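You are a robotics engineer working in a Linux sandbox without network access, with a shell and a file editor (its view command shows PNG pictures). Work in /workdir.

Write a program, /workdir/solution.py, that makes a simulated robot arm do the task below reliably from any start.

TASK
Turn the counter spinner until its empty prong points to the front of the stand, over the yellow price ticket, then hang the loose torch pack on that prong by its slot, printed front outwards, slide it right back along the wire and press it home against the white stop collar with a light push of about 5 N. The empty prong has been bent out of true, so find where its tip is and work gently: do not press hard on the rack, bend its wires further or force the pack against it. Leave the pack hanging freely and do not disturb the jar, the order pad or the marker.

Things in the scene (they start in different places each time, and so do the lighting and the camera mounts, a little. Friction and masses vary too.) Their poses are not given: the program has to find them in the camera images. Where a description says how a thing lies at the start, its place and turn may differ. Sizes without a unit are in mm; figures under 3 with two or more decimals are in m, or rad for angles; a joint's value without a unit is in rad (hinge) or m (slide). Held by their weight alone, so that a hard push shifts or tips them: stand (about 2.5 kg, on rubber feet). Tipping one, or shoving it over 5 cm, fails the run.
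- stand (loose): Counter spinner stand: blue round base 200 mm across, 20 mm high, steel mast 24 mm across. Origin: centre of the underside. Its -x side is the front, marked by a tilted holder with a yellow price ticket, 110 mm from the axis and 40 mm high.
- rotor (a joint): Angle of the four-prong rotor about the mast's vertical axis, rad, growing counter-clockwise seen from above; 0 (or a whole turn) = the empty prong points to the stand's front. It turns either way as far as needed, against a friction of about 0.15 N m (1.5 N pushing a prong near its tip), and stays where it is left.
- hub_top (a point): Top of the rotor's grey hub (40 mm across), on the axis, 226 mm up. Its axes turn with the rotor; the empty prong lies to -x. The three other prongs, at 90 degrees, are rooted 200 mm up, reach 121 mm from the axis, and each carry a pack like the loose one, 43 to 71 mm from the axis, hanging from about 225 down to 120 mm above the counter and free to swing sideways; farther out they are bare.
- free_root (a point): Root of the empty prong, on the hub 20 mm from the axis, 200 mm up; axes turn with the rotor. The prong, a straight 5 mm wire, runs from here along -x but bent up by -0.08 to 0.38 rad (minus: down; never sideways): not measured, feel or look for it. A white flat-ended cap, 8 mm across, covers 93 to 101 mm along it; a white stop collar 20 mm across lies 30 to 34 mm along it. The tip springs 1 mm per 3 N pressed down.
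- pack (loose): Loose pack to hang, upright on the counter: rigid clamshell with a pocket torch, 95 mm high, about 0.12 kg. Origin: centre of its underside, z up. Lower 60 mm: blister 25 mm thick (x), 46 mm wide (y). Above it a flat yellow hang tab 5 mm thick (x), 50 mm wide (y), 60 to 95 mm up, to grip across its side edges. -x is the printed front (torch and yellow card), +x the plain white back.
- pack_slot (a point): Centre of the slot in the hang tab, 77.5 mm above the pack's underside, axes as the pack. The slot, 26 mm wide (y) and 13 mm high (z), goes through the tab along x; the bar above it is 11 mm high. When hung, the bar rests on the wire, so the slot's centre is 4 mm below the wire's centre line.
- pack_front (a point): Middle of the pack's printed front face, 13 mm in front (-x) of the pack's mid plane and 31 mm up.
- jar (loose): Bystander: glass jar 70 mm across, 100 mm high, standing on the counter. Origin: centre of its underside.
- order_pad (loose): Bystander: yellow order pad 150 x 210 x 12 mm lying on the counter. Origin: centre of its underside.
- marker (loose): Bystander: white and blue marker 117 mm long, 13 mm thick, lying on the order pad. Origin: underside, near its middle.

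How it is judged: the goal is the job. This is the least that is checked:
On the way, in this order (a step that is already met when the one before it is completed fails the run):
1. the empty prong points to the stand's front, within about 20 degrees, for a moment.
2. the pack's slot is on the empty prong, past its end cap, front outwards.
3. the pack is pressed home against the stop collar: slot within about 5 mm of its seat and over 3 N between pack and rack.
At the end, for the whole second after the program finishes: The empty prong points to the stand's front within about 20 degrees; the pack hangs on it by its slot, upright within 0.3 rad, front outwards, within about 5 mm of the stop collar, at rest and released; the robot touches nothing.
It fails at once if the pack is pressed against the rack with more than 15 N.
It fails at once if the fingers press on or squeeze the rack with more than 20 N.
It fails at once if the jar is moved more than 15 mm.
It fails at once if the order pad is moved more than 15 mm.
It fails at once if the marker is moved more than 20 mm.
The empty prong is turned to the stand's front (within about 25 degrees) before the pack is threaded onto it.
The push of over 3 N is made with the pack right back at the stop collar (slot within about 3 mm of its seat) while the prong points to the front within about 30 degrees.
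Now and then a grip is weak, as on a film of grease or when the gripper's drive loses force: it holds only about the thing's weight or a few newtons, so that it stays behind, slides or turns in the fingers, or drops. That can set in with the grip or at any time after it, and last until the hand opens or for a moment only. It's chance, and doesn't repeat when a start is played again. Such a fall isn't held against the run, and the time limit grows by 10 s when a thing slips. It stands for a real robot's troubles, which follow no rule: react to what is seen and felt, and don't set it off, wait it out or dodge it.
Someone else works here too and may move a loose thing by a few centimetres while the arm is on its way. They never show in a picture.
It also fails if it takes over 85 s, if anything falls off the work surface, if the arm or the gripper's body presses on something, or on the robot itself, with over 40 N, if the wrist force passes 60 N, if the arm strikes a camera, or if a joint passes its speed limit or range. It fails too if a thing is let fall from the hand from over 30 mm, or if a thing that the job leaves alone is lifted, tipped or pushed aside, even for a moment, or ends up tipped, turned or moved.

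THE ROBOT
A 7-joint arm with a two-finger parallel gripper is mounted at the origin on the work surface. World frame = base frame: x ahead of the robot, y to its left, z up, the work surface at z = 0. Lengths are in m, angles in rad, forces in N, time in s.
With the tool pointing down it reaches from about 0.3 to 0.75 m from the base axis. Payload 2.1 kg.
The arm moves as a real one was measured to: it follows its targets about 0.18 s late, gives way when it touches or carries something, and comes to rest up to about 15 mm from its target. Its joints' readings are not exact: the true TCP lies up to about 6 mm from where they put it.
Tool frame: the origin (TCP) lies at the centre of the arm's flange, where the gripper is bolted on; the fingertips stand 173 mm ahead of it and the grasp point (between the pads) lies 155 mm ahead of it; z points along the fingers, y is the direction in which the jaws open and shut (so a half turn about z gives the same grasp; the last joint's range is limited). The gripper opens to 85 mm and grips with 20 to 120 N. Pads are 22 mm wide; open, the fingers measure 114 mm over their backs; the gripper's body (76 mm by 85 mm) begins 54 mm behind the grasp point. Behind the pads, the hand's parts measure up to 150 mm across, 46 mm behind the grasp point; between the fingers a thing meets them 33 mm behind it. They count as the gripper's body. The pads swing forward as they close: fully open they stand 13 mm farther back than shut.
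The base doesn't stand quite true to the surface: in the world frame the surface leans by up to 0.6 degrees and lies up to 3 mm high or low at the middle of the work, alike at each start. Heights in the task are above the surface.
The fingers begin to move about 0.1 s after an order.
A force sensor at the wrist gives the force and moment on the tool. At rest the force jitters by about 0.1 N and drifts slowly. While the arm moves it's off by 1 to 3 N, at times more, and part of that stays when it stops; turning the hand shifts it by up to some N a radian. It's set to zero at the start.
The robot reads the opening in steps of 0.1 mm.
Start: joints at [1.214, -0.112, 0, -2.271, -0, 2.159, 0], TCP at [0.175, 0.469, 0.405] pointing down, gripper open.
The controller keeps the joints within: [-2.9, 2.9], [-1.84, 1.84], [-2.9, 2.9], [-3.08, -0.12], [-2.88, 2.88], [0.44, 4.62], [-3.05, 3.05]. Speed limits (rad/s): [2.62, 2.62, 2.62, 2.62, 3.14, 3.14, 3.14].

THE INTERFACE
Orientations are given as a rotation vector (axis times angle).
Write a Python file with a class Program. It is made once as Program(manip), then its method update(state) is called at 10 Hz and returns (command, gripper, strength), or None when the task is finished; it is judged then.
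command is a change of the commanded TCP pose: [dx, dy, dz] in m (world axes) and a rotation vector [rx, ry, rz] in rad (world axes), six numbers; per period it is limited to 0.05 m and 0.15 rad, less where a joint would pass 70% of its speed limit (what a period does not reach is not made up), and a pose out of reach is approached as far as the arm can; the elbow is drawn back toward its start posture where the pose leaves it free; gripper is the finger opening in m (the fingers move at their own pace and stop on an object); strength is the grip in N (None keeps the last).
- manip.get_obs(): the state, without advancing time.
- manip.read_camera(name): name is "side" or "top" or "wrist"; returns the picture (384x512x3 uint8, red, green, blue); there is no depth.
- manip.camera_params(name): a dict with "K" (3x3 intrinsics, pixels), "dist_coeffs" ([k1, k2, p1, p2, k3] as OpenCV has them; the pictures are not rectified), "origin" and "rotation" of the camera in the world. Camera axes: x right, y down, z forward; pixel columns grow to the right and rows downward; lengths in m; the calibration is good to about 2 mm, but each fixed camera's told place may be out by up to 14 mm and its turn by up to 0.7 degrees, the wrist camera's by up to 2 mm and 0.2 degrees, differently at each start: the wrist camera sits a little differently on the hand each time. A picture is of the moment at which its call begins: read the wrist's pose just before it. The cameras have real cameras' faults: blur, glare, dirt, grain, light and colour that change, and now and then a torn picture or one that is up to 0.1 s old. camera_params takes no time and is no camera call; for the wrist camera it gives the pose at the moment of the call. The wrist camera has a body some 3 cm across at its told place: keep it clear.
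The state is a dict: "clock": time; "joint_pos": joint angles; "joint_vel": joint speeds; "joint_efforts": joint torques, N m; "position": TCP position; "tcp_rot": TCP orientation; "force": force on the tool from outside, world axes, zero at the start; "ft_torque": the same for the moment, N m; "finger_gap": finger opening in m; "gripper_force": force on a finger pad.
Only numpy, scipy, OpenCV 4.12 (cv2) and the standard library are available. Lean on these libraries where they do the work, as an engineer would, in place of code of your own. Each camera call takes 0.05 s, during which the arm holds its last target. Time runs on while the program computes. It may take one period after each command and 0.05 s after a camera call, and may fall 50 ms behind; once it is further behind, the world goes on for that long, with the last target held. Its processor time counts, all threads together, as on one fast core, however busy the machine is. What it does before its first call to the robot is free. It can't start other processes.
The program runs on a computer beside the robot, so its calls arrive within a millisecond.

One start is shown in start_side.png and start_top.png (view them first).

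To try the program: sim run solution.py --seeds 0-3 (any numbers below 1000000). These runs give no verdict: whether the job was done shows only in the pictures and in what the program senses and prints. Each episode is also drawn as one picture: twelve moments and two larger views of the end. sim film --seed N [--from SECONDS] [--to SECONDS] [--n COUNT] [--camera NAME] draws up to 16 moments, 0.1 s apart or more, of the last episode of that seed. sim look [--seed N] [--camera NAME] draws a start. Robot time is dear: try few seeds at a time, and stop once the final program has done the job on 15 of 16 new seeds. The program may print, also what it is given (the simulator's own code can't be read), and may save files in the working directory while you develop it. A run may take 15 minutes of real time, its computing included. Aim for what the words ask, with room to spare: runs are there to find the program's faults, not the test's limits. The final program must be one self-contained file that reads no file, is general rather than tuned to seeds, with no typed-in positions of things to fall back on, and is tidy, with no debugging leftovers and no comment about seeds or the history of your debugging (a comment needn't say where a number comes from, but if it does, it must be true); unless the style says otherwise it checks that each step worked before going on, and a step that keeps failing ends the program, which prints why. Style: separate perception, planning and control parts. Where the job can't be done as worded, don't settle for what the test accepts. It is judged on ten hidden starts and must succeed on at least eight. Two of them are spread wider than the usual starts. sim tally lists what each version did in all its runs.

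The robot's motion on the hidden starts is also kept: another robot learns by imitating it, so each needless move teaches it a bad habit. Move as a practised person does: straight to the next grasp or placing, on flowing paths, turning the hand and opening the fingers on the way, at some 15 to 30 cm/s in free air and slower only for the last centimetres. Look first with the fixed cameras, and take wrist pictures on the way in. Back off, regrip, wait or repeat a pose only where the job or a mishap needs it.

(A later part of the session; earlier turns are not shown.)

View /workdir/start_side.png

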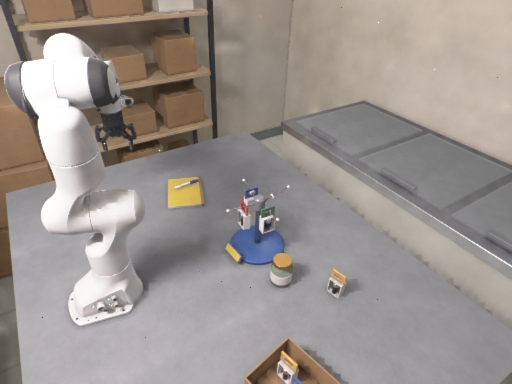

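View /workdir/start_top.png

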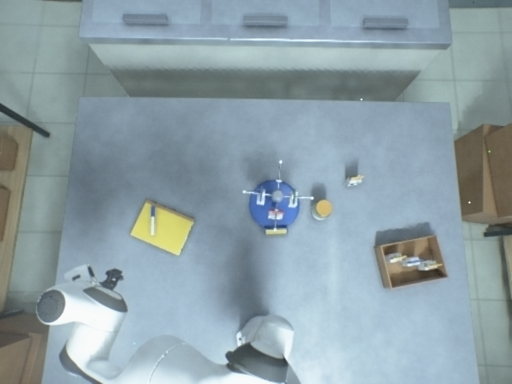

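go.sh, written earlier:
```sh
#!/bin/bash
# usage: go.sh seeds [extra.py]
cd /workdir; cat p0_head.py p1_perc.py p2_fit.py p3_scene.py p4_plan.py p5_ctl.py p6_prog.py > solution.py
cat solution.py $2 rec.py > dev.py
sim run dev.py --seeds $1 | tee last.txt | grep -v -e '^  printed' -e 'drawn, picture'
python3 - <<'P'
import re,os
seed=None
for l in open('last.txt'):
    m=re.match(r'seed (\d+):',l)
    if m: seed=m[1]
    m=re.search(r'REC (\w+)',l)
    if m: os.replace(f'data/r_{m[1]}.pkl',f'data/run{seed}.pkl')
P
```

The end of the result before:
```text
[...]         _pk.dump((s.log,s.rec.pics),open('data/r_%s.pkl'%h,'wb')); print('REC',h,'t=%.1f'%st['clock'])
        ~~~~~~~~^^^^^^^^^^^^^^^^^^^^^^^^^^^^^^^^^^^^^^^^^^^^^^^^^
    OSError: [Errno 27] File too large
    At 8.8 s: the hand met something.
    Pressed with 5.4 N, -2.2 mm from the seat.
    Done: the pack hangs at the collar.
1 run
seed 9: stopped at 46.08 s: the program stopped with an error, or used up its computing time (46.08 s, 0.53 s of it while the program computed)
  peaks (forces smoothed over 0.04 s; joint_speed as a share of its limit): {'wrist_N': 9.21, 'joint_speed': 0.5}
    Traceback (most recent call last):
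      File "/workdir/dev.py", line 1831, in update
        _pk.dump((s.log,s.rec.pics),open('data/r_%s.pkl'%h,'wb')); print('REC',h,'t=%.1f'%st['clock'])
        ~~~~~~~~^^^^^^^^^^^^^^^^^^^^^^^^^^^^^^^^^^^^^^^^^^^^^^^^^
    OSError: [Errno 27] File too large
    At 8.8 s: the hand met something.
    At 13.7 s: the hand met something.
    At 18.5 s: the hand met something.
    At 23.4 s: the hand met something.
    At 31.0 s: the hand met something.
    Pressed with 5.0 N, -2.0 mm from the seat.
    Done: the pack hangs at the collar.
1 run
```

```bash
cd /workdir; wc -l p?_*.py; ls -la data/r_*; rm data/r_*; sed -i "s/p\['im'\]=p\['im'\].tobytes()/p['im']=cv2.imencode('.jpg',p['im'],[cv2.IMWRITE_JPEG_QUALITY,98,cv2.IMWRITE_JPEG_SAMPLING_FACTOR,cv2.IMWRITE_JPEG_SAMPLING_FACTOR_444])[1].tobytes()/" rec.py; sed -i "s/p\['im'\]=np.frombuffer(p\['im'\],np.uint8).reshape(384,512,3)/b=np.frombuffer(p['im'],np.uint8);p['im']=b.reshape(384,512,3) if len(b)==384*512*3 else cv2.imdecode(b,1)/" dbg.py; sim film --seed 9 --from 7 --to 10 --n 8; ./go.sh 14;  python3 show.py 14 5 14 1 | cut -c1-200
```

```text
  118 p0_head.py
  257 p1_perc.py
  200 p2_fit.py
  334 p3_scene.py
  254 p4_plan.py
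  141 p5_ctl.py
  498 p6_prog.py
 1802 total
-rw-r--r-- 1 agent agent 67108864 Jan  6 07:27 data/r_5dbcb6.pkl
-rw-r--r-- 1 agent agent 67108864 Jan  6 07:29 data/r_b96488.pkl
picture: /workdir/pics/part_0_9.png
seed 14: ran (31.17 s, 0.53 s of it while the program computed)
  peaks (forces smoothed over 0.04 s; joint_speed as a share of its limit): {'wrist_N': 5.68, 'joint_speed': 0.43}
    At 8.8 s: the hand met something.
    Pressed with 5.0 N, -2.4 mm from the seat.
    Done: the pack hangs at the collar.
    REC 5dbcb6 t=29.7
1 run
5.06 turn_rotor/p [637 -84 224] 0.03 e [12.7 -9.1 -0.8] F [-0.7 1.8 -1.4] g-0.0 tip [724.6 98.4 221.4] [-2.316 0.169] (6, 2) pk [689.7 -163.7 77.5] [0.00 0.00 0.00] (0, 0) -0.2  c23
5.21 turn_rotor/p [648 -85 224] -0.02 e [14.6 -6.6 -0.5] F [-2.8 2.9 0.8] g-0.0 tip [724.6 98.4 221.4] [-2.316 0.169] (6, 3) pk [689.7 -163.7 77.5] [0.00 0.00 0.00] (0, 0) -0.2  c24
5.36 turn_rotor/p [650 -85 224] -0.03 e [13.5 -4.8 -0.0] F [-1.3 1.6 0.4] g-0.0 tip [724.6 98.4 221.4] [-2.316 0.169] (6, 4) pk [689.7 -163.7 77.5] [0.00 0.00 0.00] (0, 0) -0.2  c24
5.46 turn_rotor/p [650 -85 224] -0.03 e [11.4 -3.9 0.5] F [-2.2 1.4 0.6] g0.0 tip [724.6 98.4 221.4] [-2.316 0.169] (6, 4) pk [689.7 -163.7 77.5] [0.00 0.00 0.00] (0, 0) -0.2  c1
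5.61 turn_rotor/p [647 -85 231] -0.03 e [5.5 -3.1 1.3] F [-1.3 1.0 0.3] g0.0 tip [526.3 -5.5 220.9] [0.132 0.176] (1, 0) pk [689.7 -163.7 77.5] [0.00 0.00 0.00] (0, 0) -0.2  c34
5.76 turn_rotor/p [641 -85 248] -0.05 e [2.0 -3.0 3.6] F [-0.8 1.4 -0.7] g0.0 tip [526.3 -5.5 220.9] [0.132 0.176] (1, 1) pk [689.7 -163.7 77.5] [0.00 0.00 0.00] (0, 0) -0.2  c29
5.91 turn_rotor/p [640 -85 271] -0.15 e [-2.0 0.4 9.7] F [0.1 0.6 -2.0] g0.0 tip [526.3 -5.5 220.9] [0.132 0.176] (1, 2) pk [689.7 -163.7 77.5] [0.00 0.00 0.00] (0, 0) -0.2  c29
6.06 turn_rotor/p [640 -85 285] -0.23 e [-3.0 1.2 13.7] F [0.4 -0.4 -0.4] g0.0 tip [526.4 -5.9 220.9] [0.135 0.176] (2, 0) pk [689.7 -163.7 77.5] [0.00 0.00 0.00] (0, 0) -0.2  c29
6.21 pick/follow [650 -104 283] -0.31 e [-2.3 0.2 8.9] F [1.2 0.9 -0.4] g0.0 tip [526.4 -5.9 220.9] [0.135 0.176] (2, 1) pk [699.2 -181.6 79.0] [-0.00 -0.00 -0.09] (1, 0) -0.6  c59
6.36 pick/follow [666 -131 280] -0.44 e [1.2 -5.7 -1.4] F [-1.5 2.1 1.2] g5.9 tip [527.4 -11.4 220.5] [0.175 0.190] (2, 0) pk [698.8 -181.7 79.5] [-0.00 -0.00 -0.09] (2, 0) -1.1  c43
6.51 pick/follow [681 -159 272] -0.57 e [7.7 -10.4 -7.0] F [-0.3 1.6 0.4] g28.3 tip [527.5 -11.8 222.1] [0.174 0.197] (3, 0) pk [698.7 -181.7 79.8] [-0.00 -0.00 -0.09] (3, 0) -1.5  c31
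6.66 pick/follow [690 -174 255] -0.64 e [11.6 -10.7 -6.4] F [1.0 1.2 1.7] g50.6 tip [527.7 -11.6 222.4] [0.174 0.199] (4, 0) pk [698.6 -181.7 80.2] [-0.00 -0.00 -0.09] (4, 0) -1.9  c32
6.81 pick/follow [695 -184 227] -0.69 e [10.0 -5.6 -7.1] F [0.1 0.0 -1.2] g62.0 tip [527.6 -11.2 222.0] [0.174 0.198] (5, 0) pk [698.6 -181.5 80.1] [-0.00 -0.00 -0.09] (5, 0) -2.2  c40
6.96 pick/follow [700 -191 194] -0.73 e [7.3 -0.6 -9.2] F [-0.0 0.7 0.2] g62.0 tip [528.8 -10.3 222.2] [0.172 0.198] (6, 0) pk [698.5 -180.9 80.0] [-0.00 -0.01 -0.09] (6, 0) -2.5  c26
7.11 pick/follow [701 -192 166] -0.75 e [5.4 -0.1 -11.2] F [-0.7 0.4 0.7] g62.0 tip [529.6 -9.7 222.3] [0.169 0.198] (7, 0) pk [698.3 -180.3 80.2] [-0.00 -0.01 -0.09] (7, 0) -2.7  c27
7.26 pick/follow [700 -186 141] -0.76 e [3.2 0.1 -8.7] F [0.4 -1.0 0.4] g62.0 tip [530.1 -9.1 222.5] [0.167 0.198] (8, 0) pk [698.4 -179.8 80.4] [-0.01 -0.01 -0.09] (8, 0) -3.0  c27
7.41 pick/follow [699 -182 124] -0.76 e [-0.1 2.3 -4.5] F [1.2 -1.5 0.6] g62.0 tip [529.6 -9.1 222.5] [0.167 0.198] (9, 0) pk [698.3 -179.2 80.8] [-0.01 -0.01 -0.09] (9, 0) -3.3  c41
7.56 pick/follow [698 -179 113] -0.76 e [-2.6 1.0 -1.5] F [-0.1 -0.1 -0.5] g62.0 tip [529.6 -9.1 222.5] [0.167 0.198] (9, 1) pk [698.2 -178.7 81.6] [-0.01 -0.01 -0.09] (10, 0) -3.6  c28
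7.71 pick/follow [698 -179 101] -0.76 e [-3.3 -2.4 0.7] F [1.1 -0.1 -1.1] g62.0 tip [529.6 -9.1 222.5] [0.167 0.198] (9, 1) pk [698.0 -178.5 81.9] [-0.01 -0.01 -0.09] (11, 0) -3.9  c26
7.86 pick/follow [698 -178 89] -0.76 e [-3.0 -4.1 -0.1] F [-0.4 0.8 0.1] g62.0 tip [529.6 -9.1 222.5] [0.167 0.198] (9, 1) pk [697.9 -178.4 82.2] [-0.01 -0.01 -0.09] (12, 0) -4.3  c24
8.01 pick/follow [698 -178 82] -0.76 e [-2.1 -3.0 -2.6] F [0.3 1.6 1.6] g62.0 tip [529.6 -9.1 222.5] [0.167 0.198] (9, 1) pk [697.5 -178.1 81.5] [-0.01 -0.01 -0.09] (13, 0) -4.7  c23
8.16 pick/arrive/ [698 -178 82] -0.76 e [-1.3 -1.4 -2.3] F [0.9 1.0 0.2] g62.0 tip [529.6 -9.1 222.5] [0.167 0.198] (9, 1) pk [697.5 -178.0 82.0] [-0.01 -0.01 -0.09] (14, 0) -5.1  c19
8.31 pick/arrive/ [698 -178 82] -0.76 e [-0.3 0.2 1.2] F [0.0 -0.0 -0.1] g62.0 tip [529.6 -9.1 222.5] [0.167 0.198] (9, 1) pk [697.5 -177.8 82.4] [-0.01 -0.01 -0.09] (15, 0) -5.5  c20
8.41 pick/hold/cl [698 -178 82] -0.76 e [0.7 1.3 2.4] F [-0.6 -0.0 0.1] g62.0 tip [529.6 -9.1 222.5] [0.167 0.198] (9, 1) pk [697.5 -177.8 82.4] [-0.01 -0.01 -0.09] (15, 0) -5.5  c3
8.51 pick/hold/cl [698 -178 82] -0.76 e [0.6 1.0 2.2] F [0.2 0.1 0.2] g62.0 tip [529.6 -9.1 222.5] [0.167 0.198] (9, 1) pk [697.5 -177.8 82.4] [-0.01 -0.01 -0.09] (15, 0) -5.5  c2
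8.61 pick/hold/cl [698 -178 82] -0.76 e [-0.1 -1.2 2.0] F [-5.3 -1.2 17.8] g49.2 tip [529.6 -9.1 222.5] [0.167 0.198] (9, 1) pk [697.5 -177.8 82.4] [-0.01 -0.01 -0.09] (15, 0) -5.5  c2
8.86 recover/put_ [699 -176 79] -0.76 e [0.4 0.7 0.3] F [-0.1 0.3 -0.4] g49.1 tip [529.6 -9.1 222.5] [0.167 0.198] (9, 1) pk [0.4 -0.6 149.2] [-0.01 0.00 0.00] (3, 0) 4.3 slot[62.4 -192.5 -110.6] c58
9.01 recover/put_ [699 -176 79] -0.76 e [1.0 1.7 -0.3] F [-0.0 0.2 -0.3] g49.1 tip [529.6 -9.1 222.5] [0.167 0.198] (9, 1) pk [0.4 -0.6 149.2] [-0.01 0.00 0.00] (4, 0) 4.8 slot[61.8 -193.6 -110.8] c18
9.11 recover/open [699 -176 79] -0.76 e [1.1 2.0 -0.9] F [-1.0 0.1 2.6] g49.1 tip [529.6 -9.1 222.5] [0.167 0.198] (9, 1) pk [0.4 -0.6 149.2] [-0.01 0.00 0.00] (4, 0) 4.8 slot[61.9 -194.0 -110.9] c2
9.21 recover/open [699 -176 79] -0.76 e [0.6 0.8 -1.1] F [-0.5 -0.6 2.7] g49.1 tip [529.6 -9.1 222.5] [0.167 0.198] (9, 1) pk [0.4 -0.6 149.2] [-0.01 0.00 0.00] (4, 0) 4.8 slot[62.6 -192.9 -110.7] c2
9.31 recover/open [699 -176 79] -0.76 e [0.1 -2.0 -0.4] F [-0.8 0.8 0.3] g62.2 tip [529.6 -9.1 222.5] [0.167 0.198] (9, 1) pk [0.4 -0.6 149.2] [-0.01 0.00 0.00] (4, 0) 4.8 slot[63.7 -190.2 -111.2] c2
9.41 recover/open [699 -176 79] -0.76 e [-0.4 -4.2 0.1] F [-0.0 0.6 -0.4] g70.0 tip [529.6 -9.1 222.5] [0.167 0.198] (9, 1) pk [0.4 -0.6 149.2] [-0.01 0.00 0.00] (4, 0) 4.8 slot[64.6 -188.1 -111.6] c2
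9.75 recover/find [699 -176 87] -0.76 e [1.3 1.2 3.2] F [-0.2 0.0 0.1] g70.0 tip [529.6 -9.1 222.5] [0.167 0.198] (9, 1) pk [698.7 -175.8 77.5] [0.00 0.00 0.00] (0, 0) 0.0  c180
9.90 recover/find [699 -176 108] -0.76 e [1.1 1.0 6.6] F [-0.6 0.2 -1.0] g70.0 tip [529.6 -9.1 222.5] [0.167 0.198] (9, 1) pk [698.7 -175.8 77.5] [0.00 0.00 0.00] (0, 0) 0.0  c15
10.05 recover/find [699 -176 135] -0.76 e [-0.1 0.4 10.7] F [0.1 0.1 -2.4] g70.0 tip [529.6 -9.1 222.5] [0.167 0.198] (9, 1) pk [698.7 -175.8 77.5] [0.00 0.00 0.00] (0, 0) 0.0  c15
10.20 recover/find [699 -177 169] -0.76 e [-1.2 1.1 14.8] F [-0.6 1.5 -2.9] g70.0 tip [529.6 -9.1 222.5] [0.167 0.198] (9, 1) pk [698.7 -175.8 77.5] [0.00 0.00 0.00] (0, 0) 0.0  c15
10.35 recover/find [700 -179 210] -0.76 e [-2.4 0.3 15.2] F [-0.4 0.2 -2.2] g70.0 tip [529.6 -9.1 222.5] [0.167 0.198] (9, 1) pk [698.7 -175.8 77.5] [0.00 0.00 0.00] (0, 0) 0.0  c13
10.50 recover/find [700 -180 244] -0.76 e [-2.6 0.0 15.9] F [-0.9 -0.3 -1.4] g70.0 tip [529.6 -9.1 222.5] [0.167 0.198] (9, 2) pk [698.7 -175.8 77.5] [0.00 0.00 0.00] (0, 0) 0.0  c28
10.65 recover/find [702 -182 269] -0.76 e [-1.5 0.5 13.2] F [0.1 0.8 -0.6] g70.0 tip [530.2 -8.6 222.5] [0.162 0.198] (10, 0) pk [698.7 -175.8 77.5] [0.00 0.00 0.00] (0, 0) 0.0  c19
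10.80 recover/find [706 -186 283] -0.76 e [0.5 0.0 6.9] F [1.3 -0.2 0.2] g70.0 tip [530.1 -9.0 222.3] [0.163 0.198] (11, 0) pk [698.7 -175.8 77.5] [0.00 0.00 0.00] (0, 0) 0.0  c23
10.95 recover/find [714 -192 285] -0.76 e [2.8 -2.0 1.9] F [-0.1 1.1 0.8] g70.0 tip [530.0 -9.5 222.1] [0.164 0.198] (12, 0) pk [698.7 -175.8 77.5] [0.00 0.00 0.00] (0, 0) 0.0  c19
11.10 recover/find [721 -196 285] -0.76 e [5.2 -4.6 -2.5] F [-0.2 0.0 1.1] g70.0 tip [530.0 -9.9 221.9] [0.165 0.198] (13, 0) pk [698.7 -175.8 77.5] [0.00 0.00 0.00] (0, 0) 0.0  c20
11.25 recover/find [721 -196 285] -0.76 e [5.9 -5.3 -3.5] F [0.2 -0.0 0.2] g70.0 tip [530.0 -10.0 221.9] [0.166 0.198] (14, 0) pk [698.7 -175.8 77.5] [0.00 0.00 0.00] (0, 0) 0.0  c21
11.53 pick/follow [720 -196 283] -0.71 e [-0.1 -0.2 3.3] F [-0.4 -0.2 -0.0] g70.0 tip [530.0 -10.0 221.8] [0.167 0.198] (15, 0) pk [699.7 -179.3 79.0] [0.00 0.00 0.00] (0, 0) 0.0  c175
11.63 pick/follow [720 -196 281] -0.62 e [-1.3 0.2 3.2] F [1.1 -0.1 0.2] g70.0 tip [530.0 -10.0 221.8] [0.167 0.198] (15, 0) pk [699.7 -179.3 79.0] [0.00 0.00 0.00] (0, 0) 0.0  c4
11.78 pick/follow [719 -196 276] -0.49 e [-1.5 0.4 2.0] F [0.0 -0.1 -0.0] g70.0 tip [530.0 -9.9 221.8] [0.167 0.198] (16, 0) pk [699.9 -179.1 79.2] [-0.00 0.00 -0.00] (1, 0) 0.0  c57
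11.88 pick/follow [719 -196 272] -0.37 e [-2.0 0.4 -0.2] F [0.1 1.3 -0.7] g70.0 tip [530.0 -9.9 221.8] [0.167 0.198] (16, 0) pk [699.9 -179.1 79.2] [-0.00 0.00 -0.00] (1, 0) 0.0  c4
11.98 pick/follow [718 -197 267] -0.24 e [-2.4 0.5 -1.1] F [-0.2 -0.3 0.7] g70.0 tip [530.0 -9.9 221.8] [0.167 0.198] (16, 0) pk [699.9 -179.1 79.2] [-0.00 0.00 -0.00] (1, 0) 0.0  c4
12.13 pick/follow [717 -197 263] -0.10 e [-2.7 1.1 -0.8] F [-0.5 0.1 -0.5] g70.0 tip [529.9 -9.7 221.8] [0.167 0.198] (17, 0) pk [700.0 -178.7 79.5] [-0.00 0.00 0.00] (2, 0) 0.0  c29
12.23 pick/follow [717 -197 259] 0.02 e [-2.7 1.5 -0.8] F [0.7 1.5 -0.5] g70.0 tip [529.9 -9.7 221.8] [0.167 0.198] (17, 0) pk [700.0 -178.7 79.5] [-0.00 0.00 0.00] (2, 0) 0.0  c4
12.33 pick/follow [716 -197 255] 0.15 e [-2.6 1.7 0.1] F [0.3 0.5 0.3] g70.0 tip [529.9 -9.7 221.8] [0.167 0.198] (17, 0) pk [700.0 -178.7 79.5] [-0.00 0.00 0.00] (2, 0) 0.0  c4
12.48 pick/follow [715 -197 250] 0.29 e [-2.4 1.3 0.3] F [-0.7 -0.2 -0.4] g70.0 tip [529.5 -9.3 221.8] [0.165 0.197] (18, 0) pk [699.9 -178.2 80.2] [-0.00 0.00 0.00] (3, 0) 0.0  c33
12.58 pick/follow [715 -197 246] 0.40 e [-2.3 1.0 -0.3] F [0.4 -0.2 0.5] g70.0 tip [529.5 -9.3 221.8] [0.165 0.197] (18, 0) pk [699.9 -178.2 80.2] [-0.00 0.00 0.00] (3, 0) 0.0  c4
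12.68 pick/follow [714 -197 242] 0.54 e [-1.9 0.7 0.0] F [1.1 0.0 0.8] g70.0 tip [529.5 -9.3 221.8] [0.165 0.197] (18, 0) pk [699.9 -178.2 80.2] [-0.00 0.00 0.00] (3, 0) 0.0  c4
12.83 pick/follow [713 -197 237] 0.67 e [-1.5 0.3 -0.0] F [1.2 0.2 0.3] g70.0 tip [530.0 -9.4 222.3] [0.168 0.198] (19, 0) pk [699.5 -177.9 80.3] [-0.00 0.00 -0.01] (4, 0) 0.0  c35
12.93 pick/follow [713 -197 233] 0.78 e [-1.3 0.1 -0.6] F [-0.6 0.4 -0.3] g70.0 tip [530.0 -9.4 222.3] [0.168 0.198] (19, 0) pk [699.5 -177.9 80.3] [-0.00 0.00 -0.01] (4, 0) 0.0  c4
13.03 pick/follow [712 -197 229] 0.92 e [-0.9 -0.0 -0.1] F [-0.8 0.8 -0.5] g70.0 tip [530.0 -9.4 222.3] [0.168 0.198] (19, 0) pk [699.5 -177.9 80.3] [-0.00 0.00 -0.01] (4, 0) 0.0  c5
13.18 pick/follow [711 -197 225] 1.05 e [-0.5 -0.3 0.1] F [0.7 1.3 1.0] g70.0 tip [529.3 -9.1 222.4] [0.166 0.198] (20, 0) pk [699.3 -177.1 80.9] [-0.00 0.00 -0.01] (5, 0) 0.0  c39
13.28 pick/follow [711 -197 221] 1.17 e [-0.3 -0.4 -0.4] F [-0.5 -0.3 0.5] g70.0 tip [529.3 -9.1 222.4] [0.166 0.198] (20, 0) pk [699.3 -177.1 80.9] [-0.00 0.00 -0.01] (5, 0) 0.0  c4
13.38 pick/follow [710 -197 216] 1.31 e [-0.2 -0.4 0.4] F [-0.6 0.2 -0.4] g70.0 tip [529.3 -9.1 222.4] [0.166 0.198] (20, 0) pk [699.3 -177.1 80.9] [-0.00 0.00 -0.01] (5, 0) 0.0  c4
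13.53 pick/follow [709 -197 212] 1.44 e [-0.1 -0.5 0.8] F [-0.1 -0.1 0.2] g70.0 tip [529.3 -9.1 222.4] [0.166 0.198] (20, 0) pk [698.8 -176.9 81.7] [-0.00 -0.00 -0.00] (6, 0) 0.0  c30
13.68 pick/follow [708 -197 208] 1.58 e [0.1 -0.5 0.5] F [0.0 -0.4 -0.0] g70.0 tip [529.3 -9.1 222.4] [0.166 0.198] (20, 0) pk [698.6 -176.9 82.0] [-0.00 -0.00 0.00] (7, 0) 0.0  c29
13.83 pick/follow [708 -197 204] 1.72 e [0.2 -0.5 0.6] F [0.7 -1.0 -0.8] g70.0 tip [529.3 -9.1 222.4] [0.166 0.198] (20, 0) pk [698.5 -176.9 82.1] [-0.00 -0.00 0.00] (8, 0) 0.0  c27
13.98 pick/follow [707 -197 199] 1.85 e [0.3 -0.5 0.3] F [0.4 0.6 -0.4] g70.0 tip [529.3 -9.1 222.4] [0.166 0.198] (20, 0) pk [698.4 -176.9 82.1] [-0.00 -0.00 0.00] (9, 0) 0.2  c22
```

```bash
cd /workdir; python3 show.py 14 24 30 1 | cut -c1-220;  python3 pic.py 14 1.3 5.61 5.76 5.91 6.21 6.36 6.66 26 27 29.5
```

View /workdir/pics/a.png

```text
24.08 thread [524 -13 219] -2.97 e [0.7 0.1 0.5] F [-0.2 -0.0 -1.3] g49.1 tip [526.0 -13.4 221.0] [0.174 0.176] (46, 0) pk [-1.0 -0.6 149.3] [-0.00 -0.00 -0.00] (36, 0) 18.1 slot[-107.7 0.0 -0.6] c27
24.23 thread [527 -13 218] -2.97 e [0.8 -0.2 -1.1] F [0.2 0.2 -1.1] g49.1 tip [526.0 -13.4 221.0] [0.173 0.176] (47, 0) pk [-1.0 -0.6 149.3] [-0.00 -0.00 -0.00] (37, 0) 18.4 slot[-104.7 0.3 1.0] c26
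24.38 thread [530 -12 217] -2.97 e [0.1 -0.5 -1.7] F [-0.7 0.6 -1.1] g49.1 tip [525.9 -13.4 220.9] [0.173 0.176] (48, 0) pk [-1.0 -0.6 149.3] [-0.00 -0.00 -0.00] (38, 0) 18.7 slot[-100.8 0.5 1.8] c25
24.53 thread [533 -12 217] -2.97 e [-0.3 -0.5 -1.2] F [-0.1 0.0 -1.4] g49.1 tip [525.9 -13.4 220.7] [0.173 0.176] (49, 0) pk [-1.0 -0.6 149.3] [-0.00 -0.00 -0.00] (39, 0) 18.9 slot[-96.9 0.4 1.4] c25
24.68 thread [536 -11 216] -2.97 e [-0.5 -0.3 -0.4] F [-0.4 -0.3 -1.5] g49.1 tip [525.8 -13.3 220.5] [0.173 0.175] (50, 0) pk [-1.0 -0.6 149.3] [-0.00 -0.00 -0.00] (40, 0) 19.2 slot[-93.4 0.2 0.8] c28
24.83 thread [539 -10 215] -2.97 e [-0.2 -0.4 -0.1] F [0.0 0.2 -1.5] g49.1 tip [525.6 -13.3 220.2] [0.173 0.176] (51, 0) pk [-1.0 -0.6 149.3] [-0.00 -0.00 -0.00] (41, 0) 19.5 slot[-90.2 0.2 0.7] c28
25.03 press_home [544 -9 214] -2.96 e [0.1 -0.6 -0.3] F [0.4 0.6 -1.5] g49.1 tip [525.1 -13.1 219.7] [0.174 0.179] (53, 0) pk [-1.0 -0.6 149.3] [-0.00 -0.00 -0.00] (43, 0) 19.8 slot[-85.9 0.2 1.1] c52
25.18 press_home [551 -8 211] -2.96 e [1.1 -0.6 -0.6] F [0.2 0.1 -1.5] g49.1 tip [525.0 -12.9 219.6] [0.174 0.181] (54, 0) pk [-1.0 -0.6 149.3] [-0.00 -0.00 -0.00] (44, 0) 19.8 slot[-83.2 0.5 0.9] c27
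25.33 press_home [558 -7 209] -2.96 e [1.8 -0.5 -1.1] F [0.3 -0.2 -1.5] g49.1 tip [524.9 -13.0 219.5] [0.174 0.182] (55, 0) pk [-1.0 -0.6 149.3] [-0.00 -0.00 -0.00] (45, 0) 20.0 slot[-78.8 0.8 0.7] c26
25.48 press_home [565 -5 206] -2.96 e [2.7 -0.7 -1.3] F [0.6 -0.4 -1.7] g49.1 tip [524.8 -12.9 219.5] [0.174 0.182] (56, 0) pk [-1.0 -0.6 149.3] [-0.00 -0.00 -0.00] (46, 0) 20.4 slot[-72.1 1.1 -0.4] c27
25.63 press_home [572 -4 204] -2.96 e [3.0 -0.7 -1.0] F [-0.8 0.2 -1.3] g49.1 tip [524.6 -12.8 219.3] [0.174 0.183] (57, 0) pk [-1.0 -0.6 149.3] [-0.00 -0.00 -0.00] (47, 0) 20.3 slot[-64.9 1.0 -1.8] c28
25.78 press_home [577 -3 203] -2.96 e [3.2 -0.2 -1.1] F [-1.0 0.4 -0.7] g49.1 tip [524.4 -12.6 219.2] [0.175 0.183] (58, 0) pk [-1.0 -0.6 149.3] [-0.00 -0.00 -0.00] (48, 0) 20.5 slot[-57.7 0.4 -2.5] c25
25.93 press_home [581 -2 203] -2.96 e [3.2 -0.8 -1.8] F [-0.5 0.2 -1.3] g49.1 tip [524.2 -12.6 219.1] [0.175 0.183] (59, 0) pk [-1.0 -0.6 149.4] [-0.00 -0.00 0.00] (49, 0) 20.7 slot[-50.9 1.1 -2.0] c25
26.08 press_home [583 -2 202] -2.96 e [1.7 -1.7 -1.6] F [-0.6 -0.2 -0.1] g49.1 tip [524.0 -12.6 219.0] [0.175 0.183] (60, 0) pk [-0.9 -0.6 149.4] [-0.00 -0.00 0.00] (50, 0) 20.6 slot[-44.2 1.9 -2.0] c25
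26.23 press_home [586 -1 201] -2.95 e [-0.5 -1.3 -1.3] F [0.7 0.7 -0.2] g49.1 tip [523.7 -12.6 218.9] [0.174 0.182] (61, 0) pk [-0.9 -0.6 149.4] [-0.00 -0.00 0.00] (51, 0) 20.9 slot[-38.8 1.1 -1.9] c26
26.38 press_home [588 -1 201] -2.95 e [-1.7 -0.3 -1.3] F [0.5 0.1 -0.1] g49.1 tip [523.5 -12.5 218.7] [0.174 0.182] (62, 0) pk [-0.9 -0.6 149.4] [-0.00 -0.00 0.00] (52, 0) 21.3 slot[-35.2 -0.1 -1.7] c28
26.53 press_home [589 -0 200] -2.95 e [0.1 0.2 -1.7] F [-2.5 -0.2 0.8] g49.1 tip [523.3 -12.5 218.5] [0.174 0.182] (63, 0) pk [-0.9 -0.6 149.4] [-0.00 -0.00 0.00] (53, 0) 21.8 slot[-34.2 -0.4 -1.5] c27
26.68 press_home [590 -0 200] -2.95 e [2.0 0.7 -2.2] F [-3.8 -0.5 2.1] g49.1 tip [523.3 -12.5 218.5] [0.174 0.182] (63, 0) pk [-0.9 -0.6 149.4] [-0.00 -0.00 -0.00] (54, 0) 22.3 slot[-34.1 -0.4 -1.6] c17
26.83 press_home [591 -0 201] -2.95 e [3.0 0.9 -2.4] F [-4.0 -0.9 1.8] g49.1 tip [523.3 -12.5 218.5] [0.174 0.182] (63, 0) pk [-0.9 -0.6 149.4] [-0.00 -0.00 -0.00] (55, 0) 22.8 slot[-34.1 -0.4 -1.5] c16
26.98 press_home [591 -0 201] -2.95 e [3.7 1.0 -2.4] F [-4.4 -0.8 1.9] g49.1 tip [523.3 -12.5 218.5] [0.174 0.182] (63, 0) pk [-0.9 -0.6 149.4] [-0.00 -0.00 -0.00] (56, 0) 23.2 slot[-34.1 -0.4 -1.5] c18
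27.13 press_home [592 0 201] -2.95 e [4.3 1.1 -2.3] F [-5.0 -0.5 2.1] g49.1 tip [523.3 -12.5 218.5] [0.174 0.182] (63, 0) pk [-0.8 -0.6 149.4] [-0.00 -0.00 -0.00] (57, 0) 23.7 slot[-34.1 -0.4 -1.5] c19
27.28 press_home [592 0 201] -2.95 e [4.7 1.2 -2.2] F [-4.8 -0.8 2.1] g49.1 tip [523.3 -12.5 218.5] [0.174 0.182] (63, 0) pk [-0.8 -0.6 149.4] [-0.00 -0.00 -0.00] (58, 0) 24.2 slot[-34.1 -0.4 -1.5] c16
27.43 press_home [592 0 201] -2.95 e [5.0 1.3 -2.1] F [-5.1 -0.6 1.8] g49.1 tip [523.3 -12.5 218.5] [0.174 0.182] (63, 0) pk [-0.8 -0.6 149.4] [-0.00 -0.00 -0.00] (59, 0) 24.6 slot[-34.1 -0.4 -1.5] c17
27.53 press_home [588 -1 202] -2.96 e [5.2 1.3 -2.0] F [-4.8 -0.7 1.9] g49.1 tip [523.3 -12.5 218.5] [0.174 0.182] (63, 0) pk [-0.8 -0.6 149.4] [-0.00 -0.00 -0.00] (59, 0) 24.6 slot[-34.1 -0.4 -1.5] c2
27.63 press_home [587 -1 203] -2.96 e [5.5 1.4 -1.9] F [-3.5 -0.3 1.2] g49.1 tip [523.3 -12.5 218.5] [0.174 0.182] (63, 0) pk [-0.8 -0.6 149.4] [-0.00 -0.00 -0.00] (59, 0) 24.6 slot[-34.2 -0.4 -1.5] c2
27.73 release/let_ [587 -1 203] -2.96 e [3.6 0.9 -1.4] F [-0.9 -0.7 -0.2] g49.1 tip [523.3 -12.5 218.5] [0.174 0.182] (63, 0) pk [-0.8 -0.6 149.4] [-0.00 -0.00 -0.00] (59, 0) 24.6 slot[-34.6 -0.5 -1.3] c2
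27.83 release/let_ [587 -1 203] -2.96 e [1.1 0.3 -0.5] F [-1.0 -0.0 -0.7] g49.1 tip [523.3 -12.5 218.5] [0.174 0.182] (63, 0) pk [-0.8 -0.6 149.4] [-0.00 -0.00 -0.00] (59, 0) 24.6 slot[-34.5 -0.5 -1.3] c2
27.93 release/let_ [587 -1 203] -2.96 e [-0.1 0.3 -0.5] F [-0.5 0.3 -0.3] g62.2 tip [523.3 -12.5 218.5] [0.174 0.182] (63, 0) pk [-0.8 -0.6 149.4] [-0.00 -0.00 -0.00] (59, 0) 24.6 slot[-34.1 -0.7 -1.0] c2
28.08 release/let_ [587 -1 213] -2.96 e [-0.6 0.4 -0.8] F [0.1 -0.0 -0.1] g64.0 tip [523.1 -12.4 218.4] [0.174 0.182] (64, 0) pk [588.8 -1.3 206.1] [0.01 -0.03 0.01] (1, 0) 10.6  c25
28.23 release/let_ [587 -1 236] -2.96 e [-0.8 0.4 2.8] F [-0.3 0.3 -1.0] g64.0 tip [523.0 -12.5 218.3] [0.174 0.181] (65, 0) pk [588.6 -1.4 206.1] [-0.01 0.04 -0.00] (2, 0) 11.1  c25
28.38 release/let_ [587 -1 257] -2.96 e [-1.9 0.3 9.5] F [-0.5 0.0 -1.4] g64.0 tip [522.9 -12.4 218.3] [0.174 0.181] (66, 0) pk [588.5 -1.5 206.1] [-0.02 0.06 -0.00] (3, 0) 11.5  c26
28.53 release/let_ [587 -1 269] -2.96 e [-3.0 0.3 10.7] F [0.4 0.4 -1.3] g64.0 tip [523.1 -12.4 218.3] [0.174 0.181] (67, 0) pk [588.7 -1.6 206.0] [0.00 0.00 0.00] (4, 0) 12.0  c25
28.68 release/let_ [587 -1 271] -2.96 e [-2.9 0.3 4.3] F [-1.6 -0.1 0.2] g64.0 tip [523.8 -12.5 218.4] [0.174 0.181] (68, 0) pk [588.6 -1.9 206.0] [-0.01 0.04 0.00] (5, 0) 12.3  c29
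28.83 release/let_ [587 -1 271] -2.96 e [-1.8 0.2 -2.5] F [0.5 0.1 1.0] g64.0 tip [524.5 -12.6 218.8] [0.174 0.180] (69, 0) pk [588.4 -2.1 205.5] [-0.01 0.06 0.00] (6, 0) 12.3  c29
28.98 release/let_ [587 -1 271] -2.96 e [-0.8 0.0 -4.0] F [0.4 0.2 -0.4] g64.0 tip [525.1 -12.7 219.6] [0.174 0.179] (70, 0) pk [588.7 -2.2 205.1] [0.00 0.00 -0.00] (7, 0) 12.3  c30
29.13 release/let_ [587 -1 271] -2.96 e [-0.2 0.0 -3.2] F [-0.1 -0.0 -0.3] g64.0 tip [525.6 -12.8 220.3] [0.174 0.179] (71, 0) pk [588.5 -2.2 204.8] [-0.01 0.03 -0.00] (8, 0) 12.2  c32
29.28 release/let_ [587 -1 271] -2.96 e [-0.0 0.0 -2.2] F [0.5 0.1 0.0] g64.0 tip [526.0 -12.9 220.8] [0.174 0.178] (72, 0) pk [588.4 -2.3 204.7] [-0.01 0.04 -0.00] (9, 0) 12.2  c34
29.43 release/let_ [587 -1 271] -2.96 e [0.1 0.0 -1.1] F [0.4 0.2 -0.3] g64.0 tip [526.2 -12.9 221.0] [0.174 0.177] (73, 0) pk [588.5 -2.2 204.7] [0.00 0.01 -0.00] (10, 0) 12.2  c30
29.58 release/let_ [587 -1 271] -2.96 e [0.1 0.0 -0.9] F [0.2 -0.2 0.2] g64.0 tip [526.2 -12.9 221.0] [0.174 0.176] (74, 0) pk [588.5 -2.2 204.6] [-0.00 0.02 -0.00] (11, 0) 12.1  c31
29.68  [587 -1 271] -2.96 e [0.1 0.0 -0.9] F [0.2 0.3 0.3] g64.0 tip [526.2 -12.9 221.0] [0.174 0.176] (74, 0) pk [588.5 -2.2 204.6] [-0.00 0.02 -0.00] (11, 0) 12.1  c1
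```

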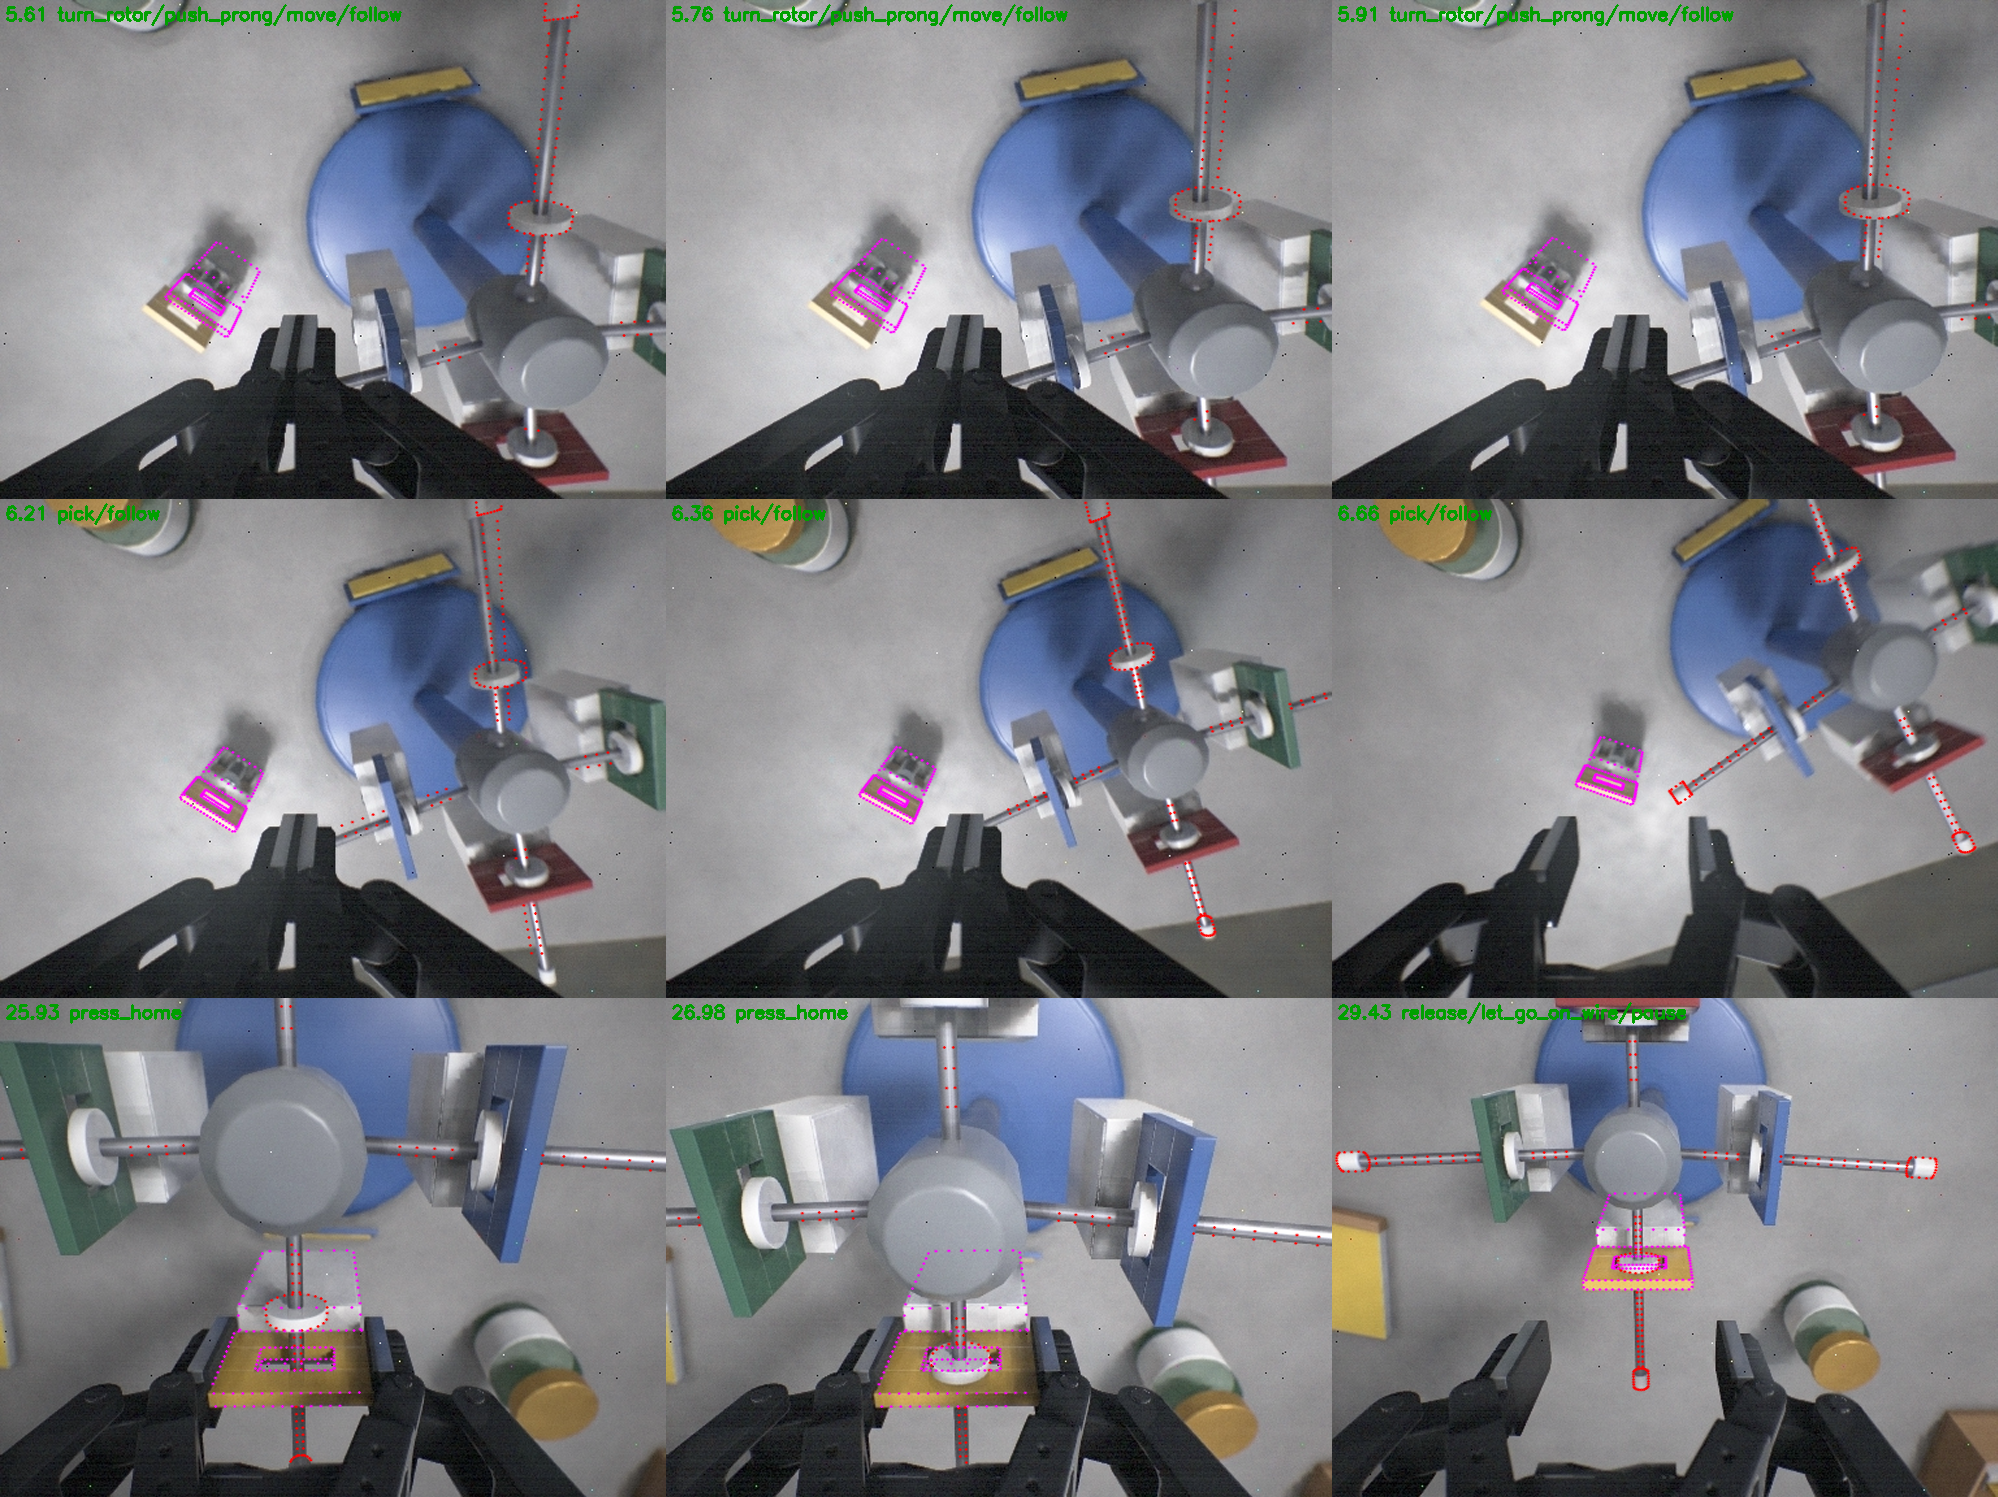

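```bash
cd /workdir; python3 - <<'E'
s=open('p3_scene.py').read()
s=s.replace('''    def __init__(self, state, sigma):
        self.state, self.sigma = np.array(state, float), sigma
        self.covariance = np.diag(np.square(sigma))
''','''    def __init__(self, state, sigma, jump):
        """sigma is the doubt about the first state, jump how far the thing may suddenly move."""
        self.state, self.jump = np.array(state, float), jump
        self.covariance = np.diag(np.square(sigma))
''')
s=s.replace('''                self.rival = Track(fix.state, self.sigma)
                self.rival.absorb(fix, noise)
            if self.rival.sure:''','''                self.rival = Track(self.state, self.jump, self.jump)
                self.rival.covariance += self.covariance
                self.rival.absorb(fix, noise)
            if self.rival.sure:''')
s=s.replace("Track([*frame.p, 0, 0, 0], [0.02, 0.02, height, lean, lean, 0.3])","Track([*frame.p, 0, 0, 0], [0.02, 0.02, height, lean, lean, 0.3],\n                                [0.04, 0.04, height, lean, lean, 0.5])")
s=s.replace("[0.002, 0.0015, 0.002, 0.02, 0.03, 0.05])","[0.002, 0.0015, 0.002, 0.02, 0.03, 0.05],\n                                [0.01, 0.002, 0.015, 0.05, 0.3, 0.1])")
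s=s.replace("0.14, 0.01, 1e-5))","0.14, 0.01, 0),\n                                Rack.spread([0.04, 0.04, 0.002], 0.002, 0.4, 0.03, 0, 0))")
s=s.replace("0.025, 0.005, 0.0002)","0.025, 0.005, 0.00013)").replace("0.008, 0.008, 0.0003)","0.008, 0.008, 0.00025)")
s=s.replace('''    def watch_rack(self):''','''    def watch_turning_rack(self):
        self.rack_track.drift(Rack.spread(0, 0, 0.03, 0, 0, 0))
        self.watch_rack()

    def watch_rack(self):''')
open('p3_scene.py','w').write(s)
s=open('p6_prog.py').read()
s=s.replace('''        follower, zero, waited, period = Follower(arm, route, end_speed), arm.force, 0.0, 0
''','''        follower, waited, period = Follower(arm, route, end_speed), 0.0, 0
        self.follower = follower
''').replace("if np.linalg.norm(arm.force - zero) > BUMP:","if arm.lasting_force > BUMP:").replace("BUMP = 9.0 ","BUMP = 8.0 ")
a=s.index("        sense, start, pushing");b=s.index("        def plan():\n            route = routes()[0]")
s=s[:a]+'''        sense, start = np.sign(amount), arm.pose

        def routes():
            return turning_route(scene.rack, amount + wrap(scene.front - scene.rack.yaw - amount),
                                 scene.front, sense)

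        def watch():
            if self.follower.leg < 2.9:
                scene.watch_rack()

'''+s[b:]
s=s.replace("watchers=[scene.watch_rack], end_speed=0.1","watchers=[scene.watch_turning_rack], end_speed=0.1").replace("self.threaded, self.grasp = False, None","self.threaded, self.grasp, self.follower = False, None, None")
s=s.replace('''PRESS_TILT = 0.5                # between upright and square to the wire
''','').replace('''        first_tilt = 1.0 if first_drop < HANG_DROP / 2 else 0.0
''','''        first_lean = (rack.frame.inv() @ tool_frame(arm.pose) @ held).R[0, 2]
''').replace('''on_wire(rack, length, drop, first_tilt + share * (PRESS_TILT - first_tilt), give[0])''','''on_wire(rack, length, drop, first_lean + share * (pressing_lean(rack) - first_lean),
                             give[0])''').replace("on_wire(scene.rack, 0, tilt=0.0)","on_wire(scene.rack, 0, lean=0.0)").replace("aside=0.0, tilt=1.0","aside=0.0, lean=None").replace("-height, tilt, aside","-height, lean, aside")
s=s.replace("        yield from self.pause(3.0, watch, until=still)","        yield from self.pause(3.0, watch, until=still)")
open('p6_prog.py','w').write(s)
s=open('p4_plan.py').read()
a=s.index("def on_wire");b=s.index("def carrying_pose")
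s=s[:a]+'''def on_wire(rack, length, drop=0.0, lean=None, aside=0.0):
    """The pack's frame this far along the empty prong and this far below its centre line.

    It leans from upright by the given angle, or else is square to the wire.
    """
    tilt = 0.0 if lean is None else lean - rack.bend
    return rack.prong @ Frame(turn(tilt * EY), np.array([-length, aside, -drop]))


def pressing_lean(rack):
    """As near to the way the pack will hang as still lets its tab lie flat on the collar."""
    return max(rack.bend - 0.13, min(rack.bend, 0.035))


'''+s[b:]
open('p4_plan.py','w').write(s)
s=open('p5_ctl.py').read()
s=s.replace('''        self.clock = state["clock"]
        self.sense(state)''','''        self.clock, self.force = state["clock"], np.zeros(3)
        self.sense(state)''').replace('''        self.force, self.squeeze =''','''        self.lasting_force = min(np.linalg.norm(self.force), np.linalg.norm(state["force"]))
        self.force, self.squeeze =''')
open('p5_ctl.py','w').write(s)
E
cat > tail.py <<'E'

_rel=Program.release
def _release(self):
    yield from _rel(self)
    print('released %.1f'%self.arm.clock)
    yield from self.pause(3.0,lambda:None)
Program.release=_release
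E
cat > swing.py <<'E'
exec(open('dbg.py').read())
for s in sys.argv[1:]:
    log,pics=load(s);L=[l for l in log if 'release' in l['phase'] and l['pic'] and not l['in_hand']];l0=L[-1];o=[]
    for l in L:
        f=fit_edges(viewof(pics[l['pic']]),lambda x:Pack(x,l0['att']),l0['pack'],np.diag(np.square([.002,.002,.002,.06,.08,.08])))
        if f:
            P=Pack(f.state,l0['att']).frame;r=Rack(l0['rack']);o.append(np.r_[l['st']['clock'],1000*rotvec_of(r.frame.R.T@P.R),1000*r.prong.inv()(P.p),f.support*100])
    o=np.array(o);print(s,'bend %.2f'%l0['rack'][6],'t0 %.1f'%o[0,0])
    for k,n in enumerate('roll pitch yaw x y z sup'.split()): print('  ',n,fmt(o[:,k+1],1,0))
E
for s in 9 1 2 5; do ./go.sh $s tail.py; done; python3 swing.py 9 1 2 5
```

```text
seed 9: ran (22.27 s, 0.23 s of it while the program computed)
  peaks (forces smoothed over 0.04 s; joint_speed as a share of its limit): {'wrist_N': 6.08, 'joint_speed': 0.46}
    Pressed with 5.4 N, -1.8 mm from the seat.
    released 17.7
    Done: the pack hangs at the collar.
    REC b96488 t=20.8
1 run
seed 1: ran (22.75 s, 0.2 s of it while the program computed)
  peaks (forces smoothed over 0.04 s; joint_speed as a share of its limit): {'wrist_N': 4.06, 'joint_speed': 0.31}
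    Traceback (most recent call last):
      File "/workdir/dev.py", line 1837, in update
        try: r=_P.update(s,st)
               ~~~~~~~~~^^^^^^
      File "/workdir/dev.py", line 1352, in update
        next(self.job)
        ~~~~^^^^^^^^^^
      File "/workdir/dev.py", line 1374, in run
        yield from self.regrip_on_wire()
                   ^^^^^^^^^^^^^^^^^^^
    AttributeError: 'Program' object has no attribute 'regrip_on_wire'. Did you mean: 'let_go_on_wire'?
    At 18.2 s: the pack slips in the fingers.
    Traceback (most recent call last):
      File "/workdir/dev.py", line 1837, in update
        try: r=_P.update(s,st)
               ~~~~~~~~~^^^^^^
      File "/workdir/dev.py", line 1352, in update
        next(self.job)
        ~~~~^^^^^^^^^^
      File "/workdir/dev.py", line 1374, in run
        yield from self.regrip_on_wire()
                   ^^^^^^^^^^^^^^^^^^^
    AttributeError: 'Program' object has no attribute 'regrip_on_wire'. Did you mean: 'let_go_on_wire'?
    
    REC 079a93 t=21.3
1 run
seed 2: ran (19.62 s, 0.23 s of it while the program computed)
  peaks (forces smoothed over 0.04 s; joint_speed as a share of its limit): {'wrist_N': 4.07, 'joint_speed': 0.32}; upsets: ['stand was moved 19 mm at 15.9 s']
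    Traceback (most recent call last):
      File "/workdir/dev.py", line 1837, in update
        try: r=_P.update(s,st)
               ~~~~~~~~~^^^^^^
      File "/workdir/dev.py", line 1352, in update
        next(self.job)
        ~~~~^^^^^^^^^^
      File "/workdir/dev.py", line 1374, in run
        yield from self.regrip_on_wire()
                   ^^^^^^^^^^^^^^^^^^^
    AttributeError: 'Program' object has no attribute 'regrip_on_wire'. Did you mean: 'let_go_on_wire'?
    At 16.3 s: the collar is not felt.
    Traceback (most recent call last):
      File "/workdir/dev.py", line 1837, in update
        try: r=_P.update(s,st)
               ~~~~~~~~~^^^^^^
      File "/workdir/dev.py", line 1352, in update
        next(self.job)
        ~~~~^^^^^^^^^^
      File "/workdir/dev.py", line 1374, in run
        yield from self.regrip_on_wire()
                   ^^^^^^^^^^^^^^^^^^^
    AttributeError: 'Program' object has no attribute 'regrip_on_wire'. Did you mean: 'let_go_on_wire'?
    
    REC e9b5db t=18.2
1 run
seed 5: ran (22.13 s, 0.23 s of it while the program computed)
  peaks (forces smoothed over 0.04 s; joint_speed as a share of its limit): {'wrist_N': 5.57, 'joint_speed': 0.3}
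    Pressed with 5.8 N, -0.4 mm from the seat.
    released 17.6
    Done: the pack hangs at the collar.
    REC e886cb t=20.7
1 run
9 bend 0.33 t0 17.1
   roll [-2 -2 -2 -3 -3 -5 -4 -6 -5 -7 -7 -6 -6 -7 -7 -6 -7 -7 -6 -7 -7 -6 -7 -6 -6]
   pitch [81 96 93 92 92 94 95 94 96 95 95 95 94 94 94 95 93 94 93 94 95 95 95 95 95]
   yaw [5 7 6 5 9 3 3 2 5 0 1 2 2 2 2 3 1 1 1 1 1 1 0 2 2]
   x [-35 -35 -35 -35 -35 -35 -35 -35 -35 -35 -35 -35 -35 -35 -35 -35 -35 -35 -35 -35 -35 -35 -35 -35 -35]
   y [-0 0 -0 -0 -0 -0 -1 -1 -1 -0 -0 -1 -0 -0 -0 -0 -0 -0 -0 -0 -0 -0 -0 -0 -0]
   z [-4 -4 -4 -4 -4 -4 -3 -4 -4 -4 -4 -4 -4 -4 -4 -4 -4 -4 -4 -4 -4 -4 -4 -4 -4]
   sup [75 76 72 76 80 84 84 84 84 88 86 85 84 86 85 84 85 84 85 88 87 87 87 87 87]
Traceback (most recent call last):
  File "/workdir/swing.py", line 3, in <module>
    log,pics=load(s);L=[l for l in log if 'release' in l['phase'] and l['pic'] and not l['in_hand']];l0=L[-1];o=[]
                                                                                                        ~^^^^
IndexError: list index out of range
```

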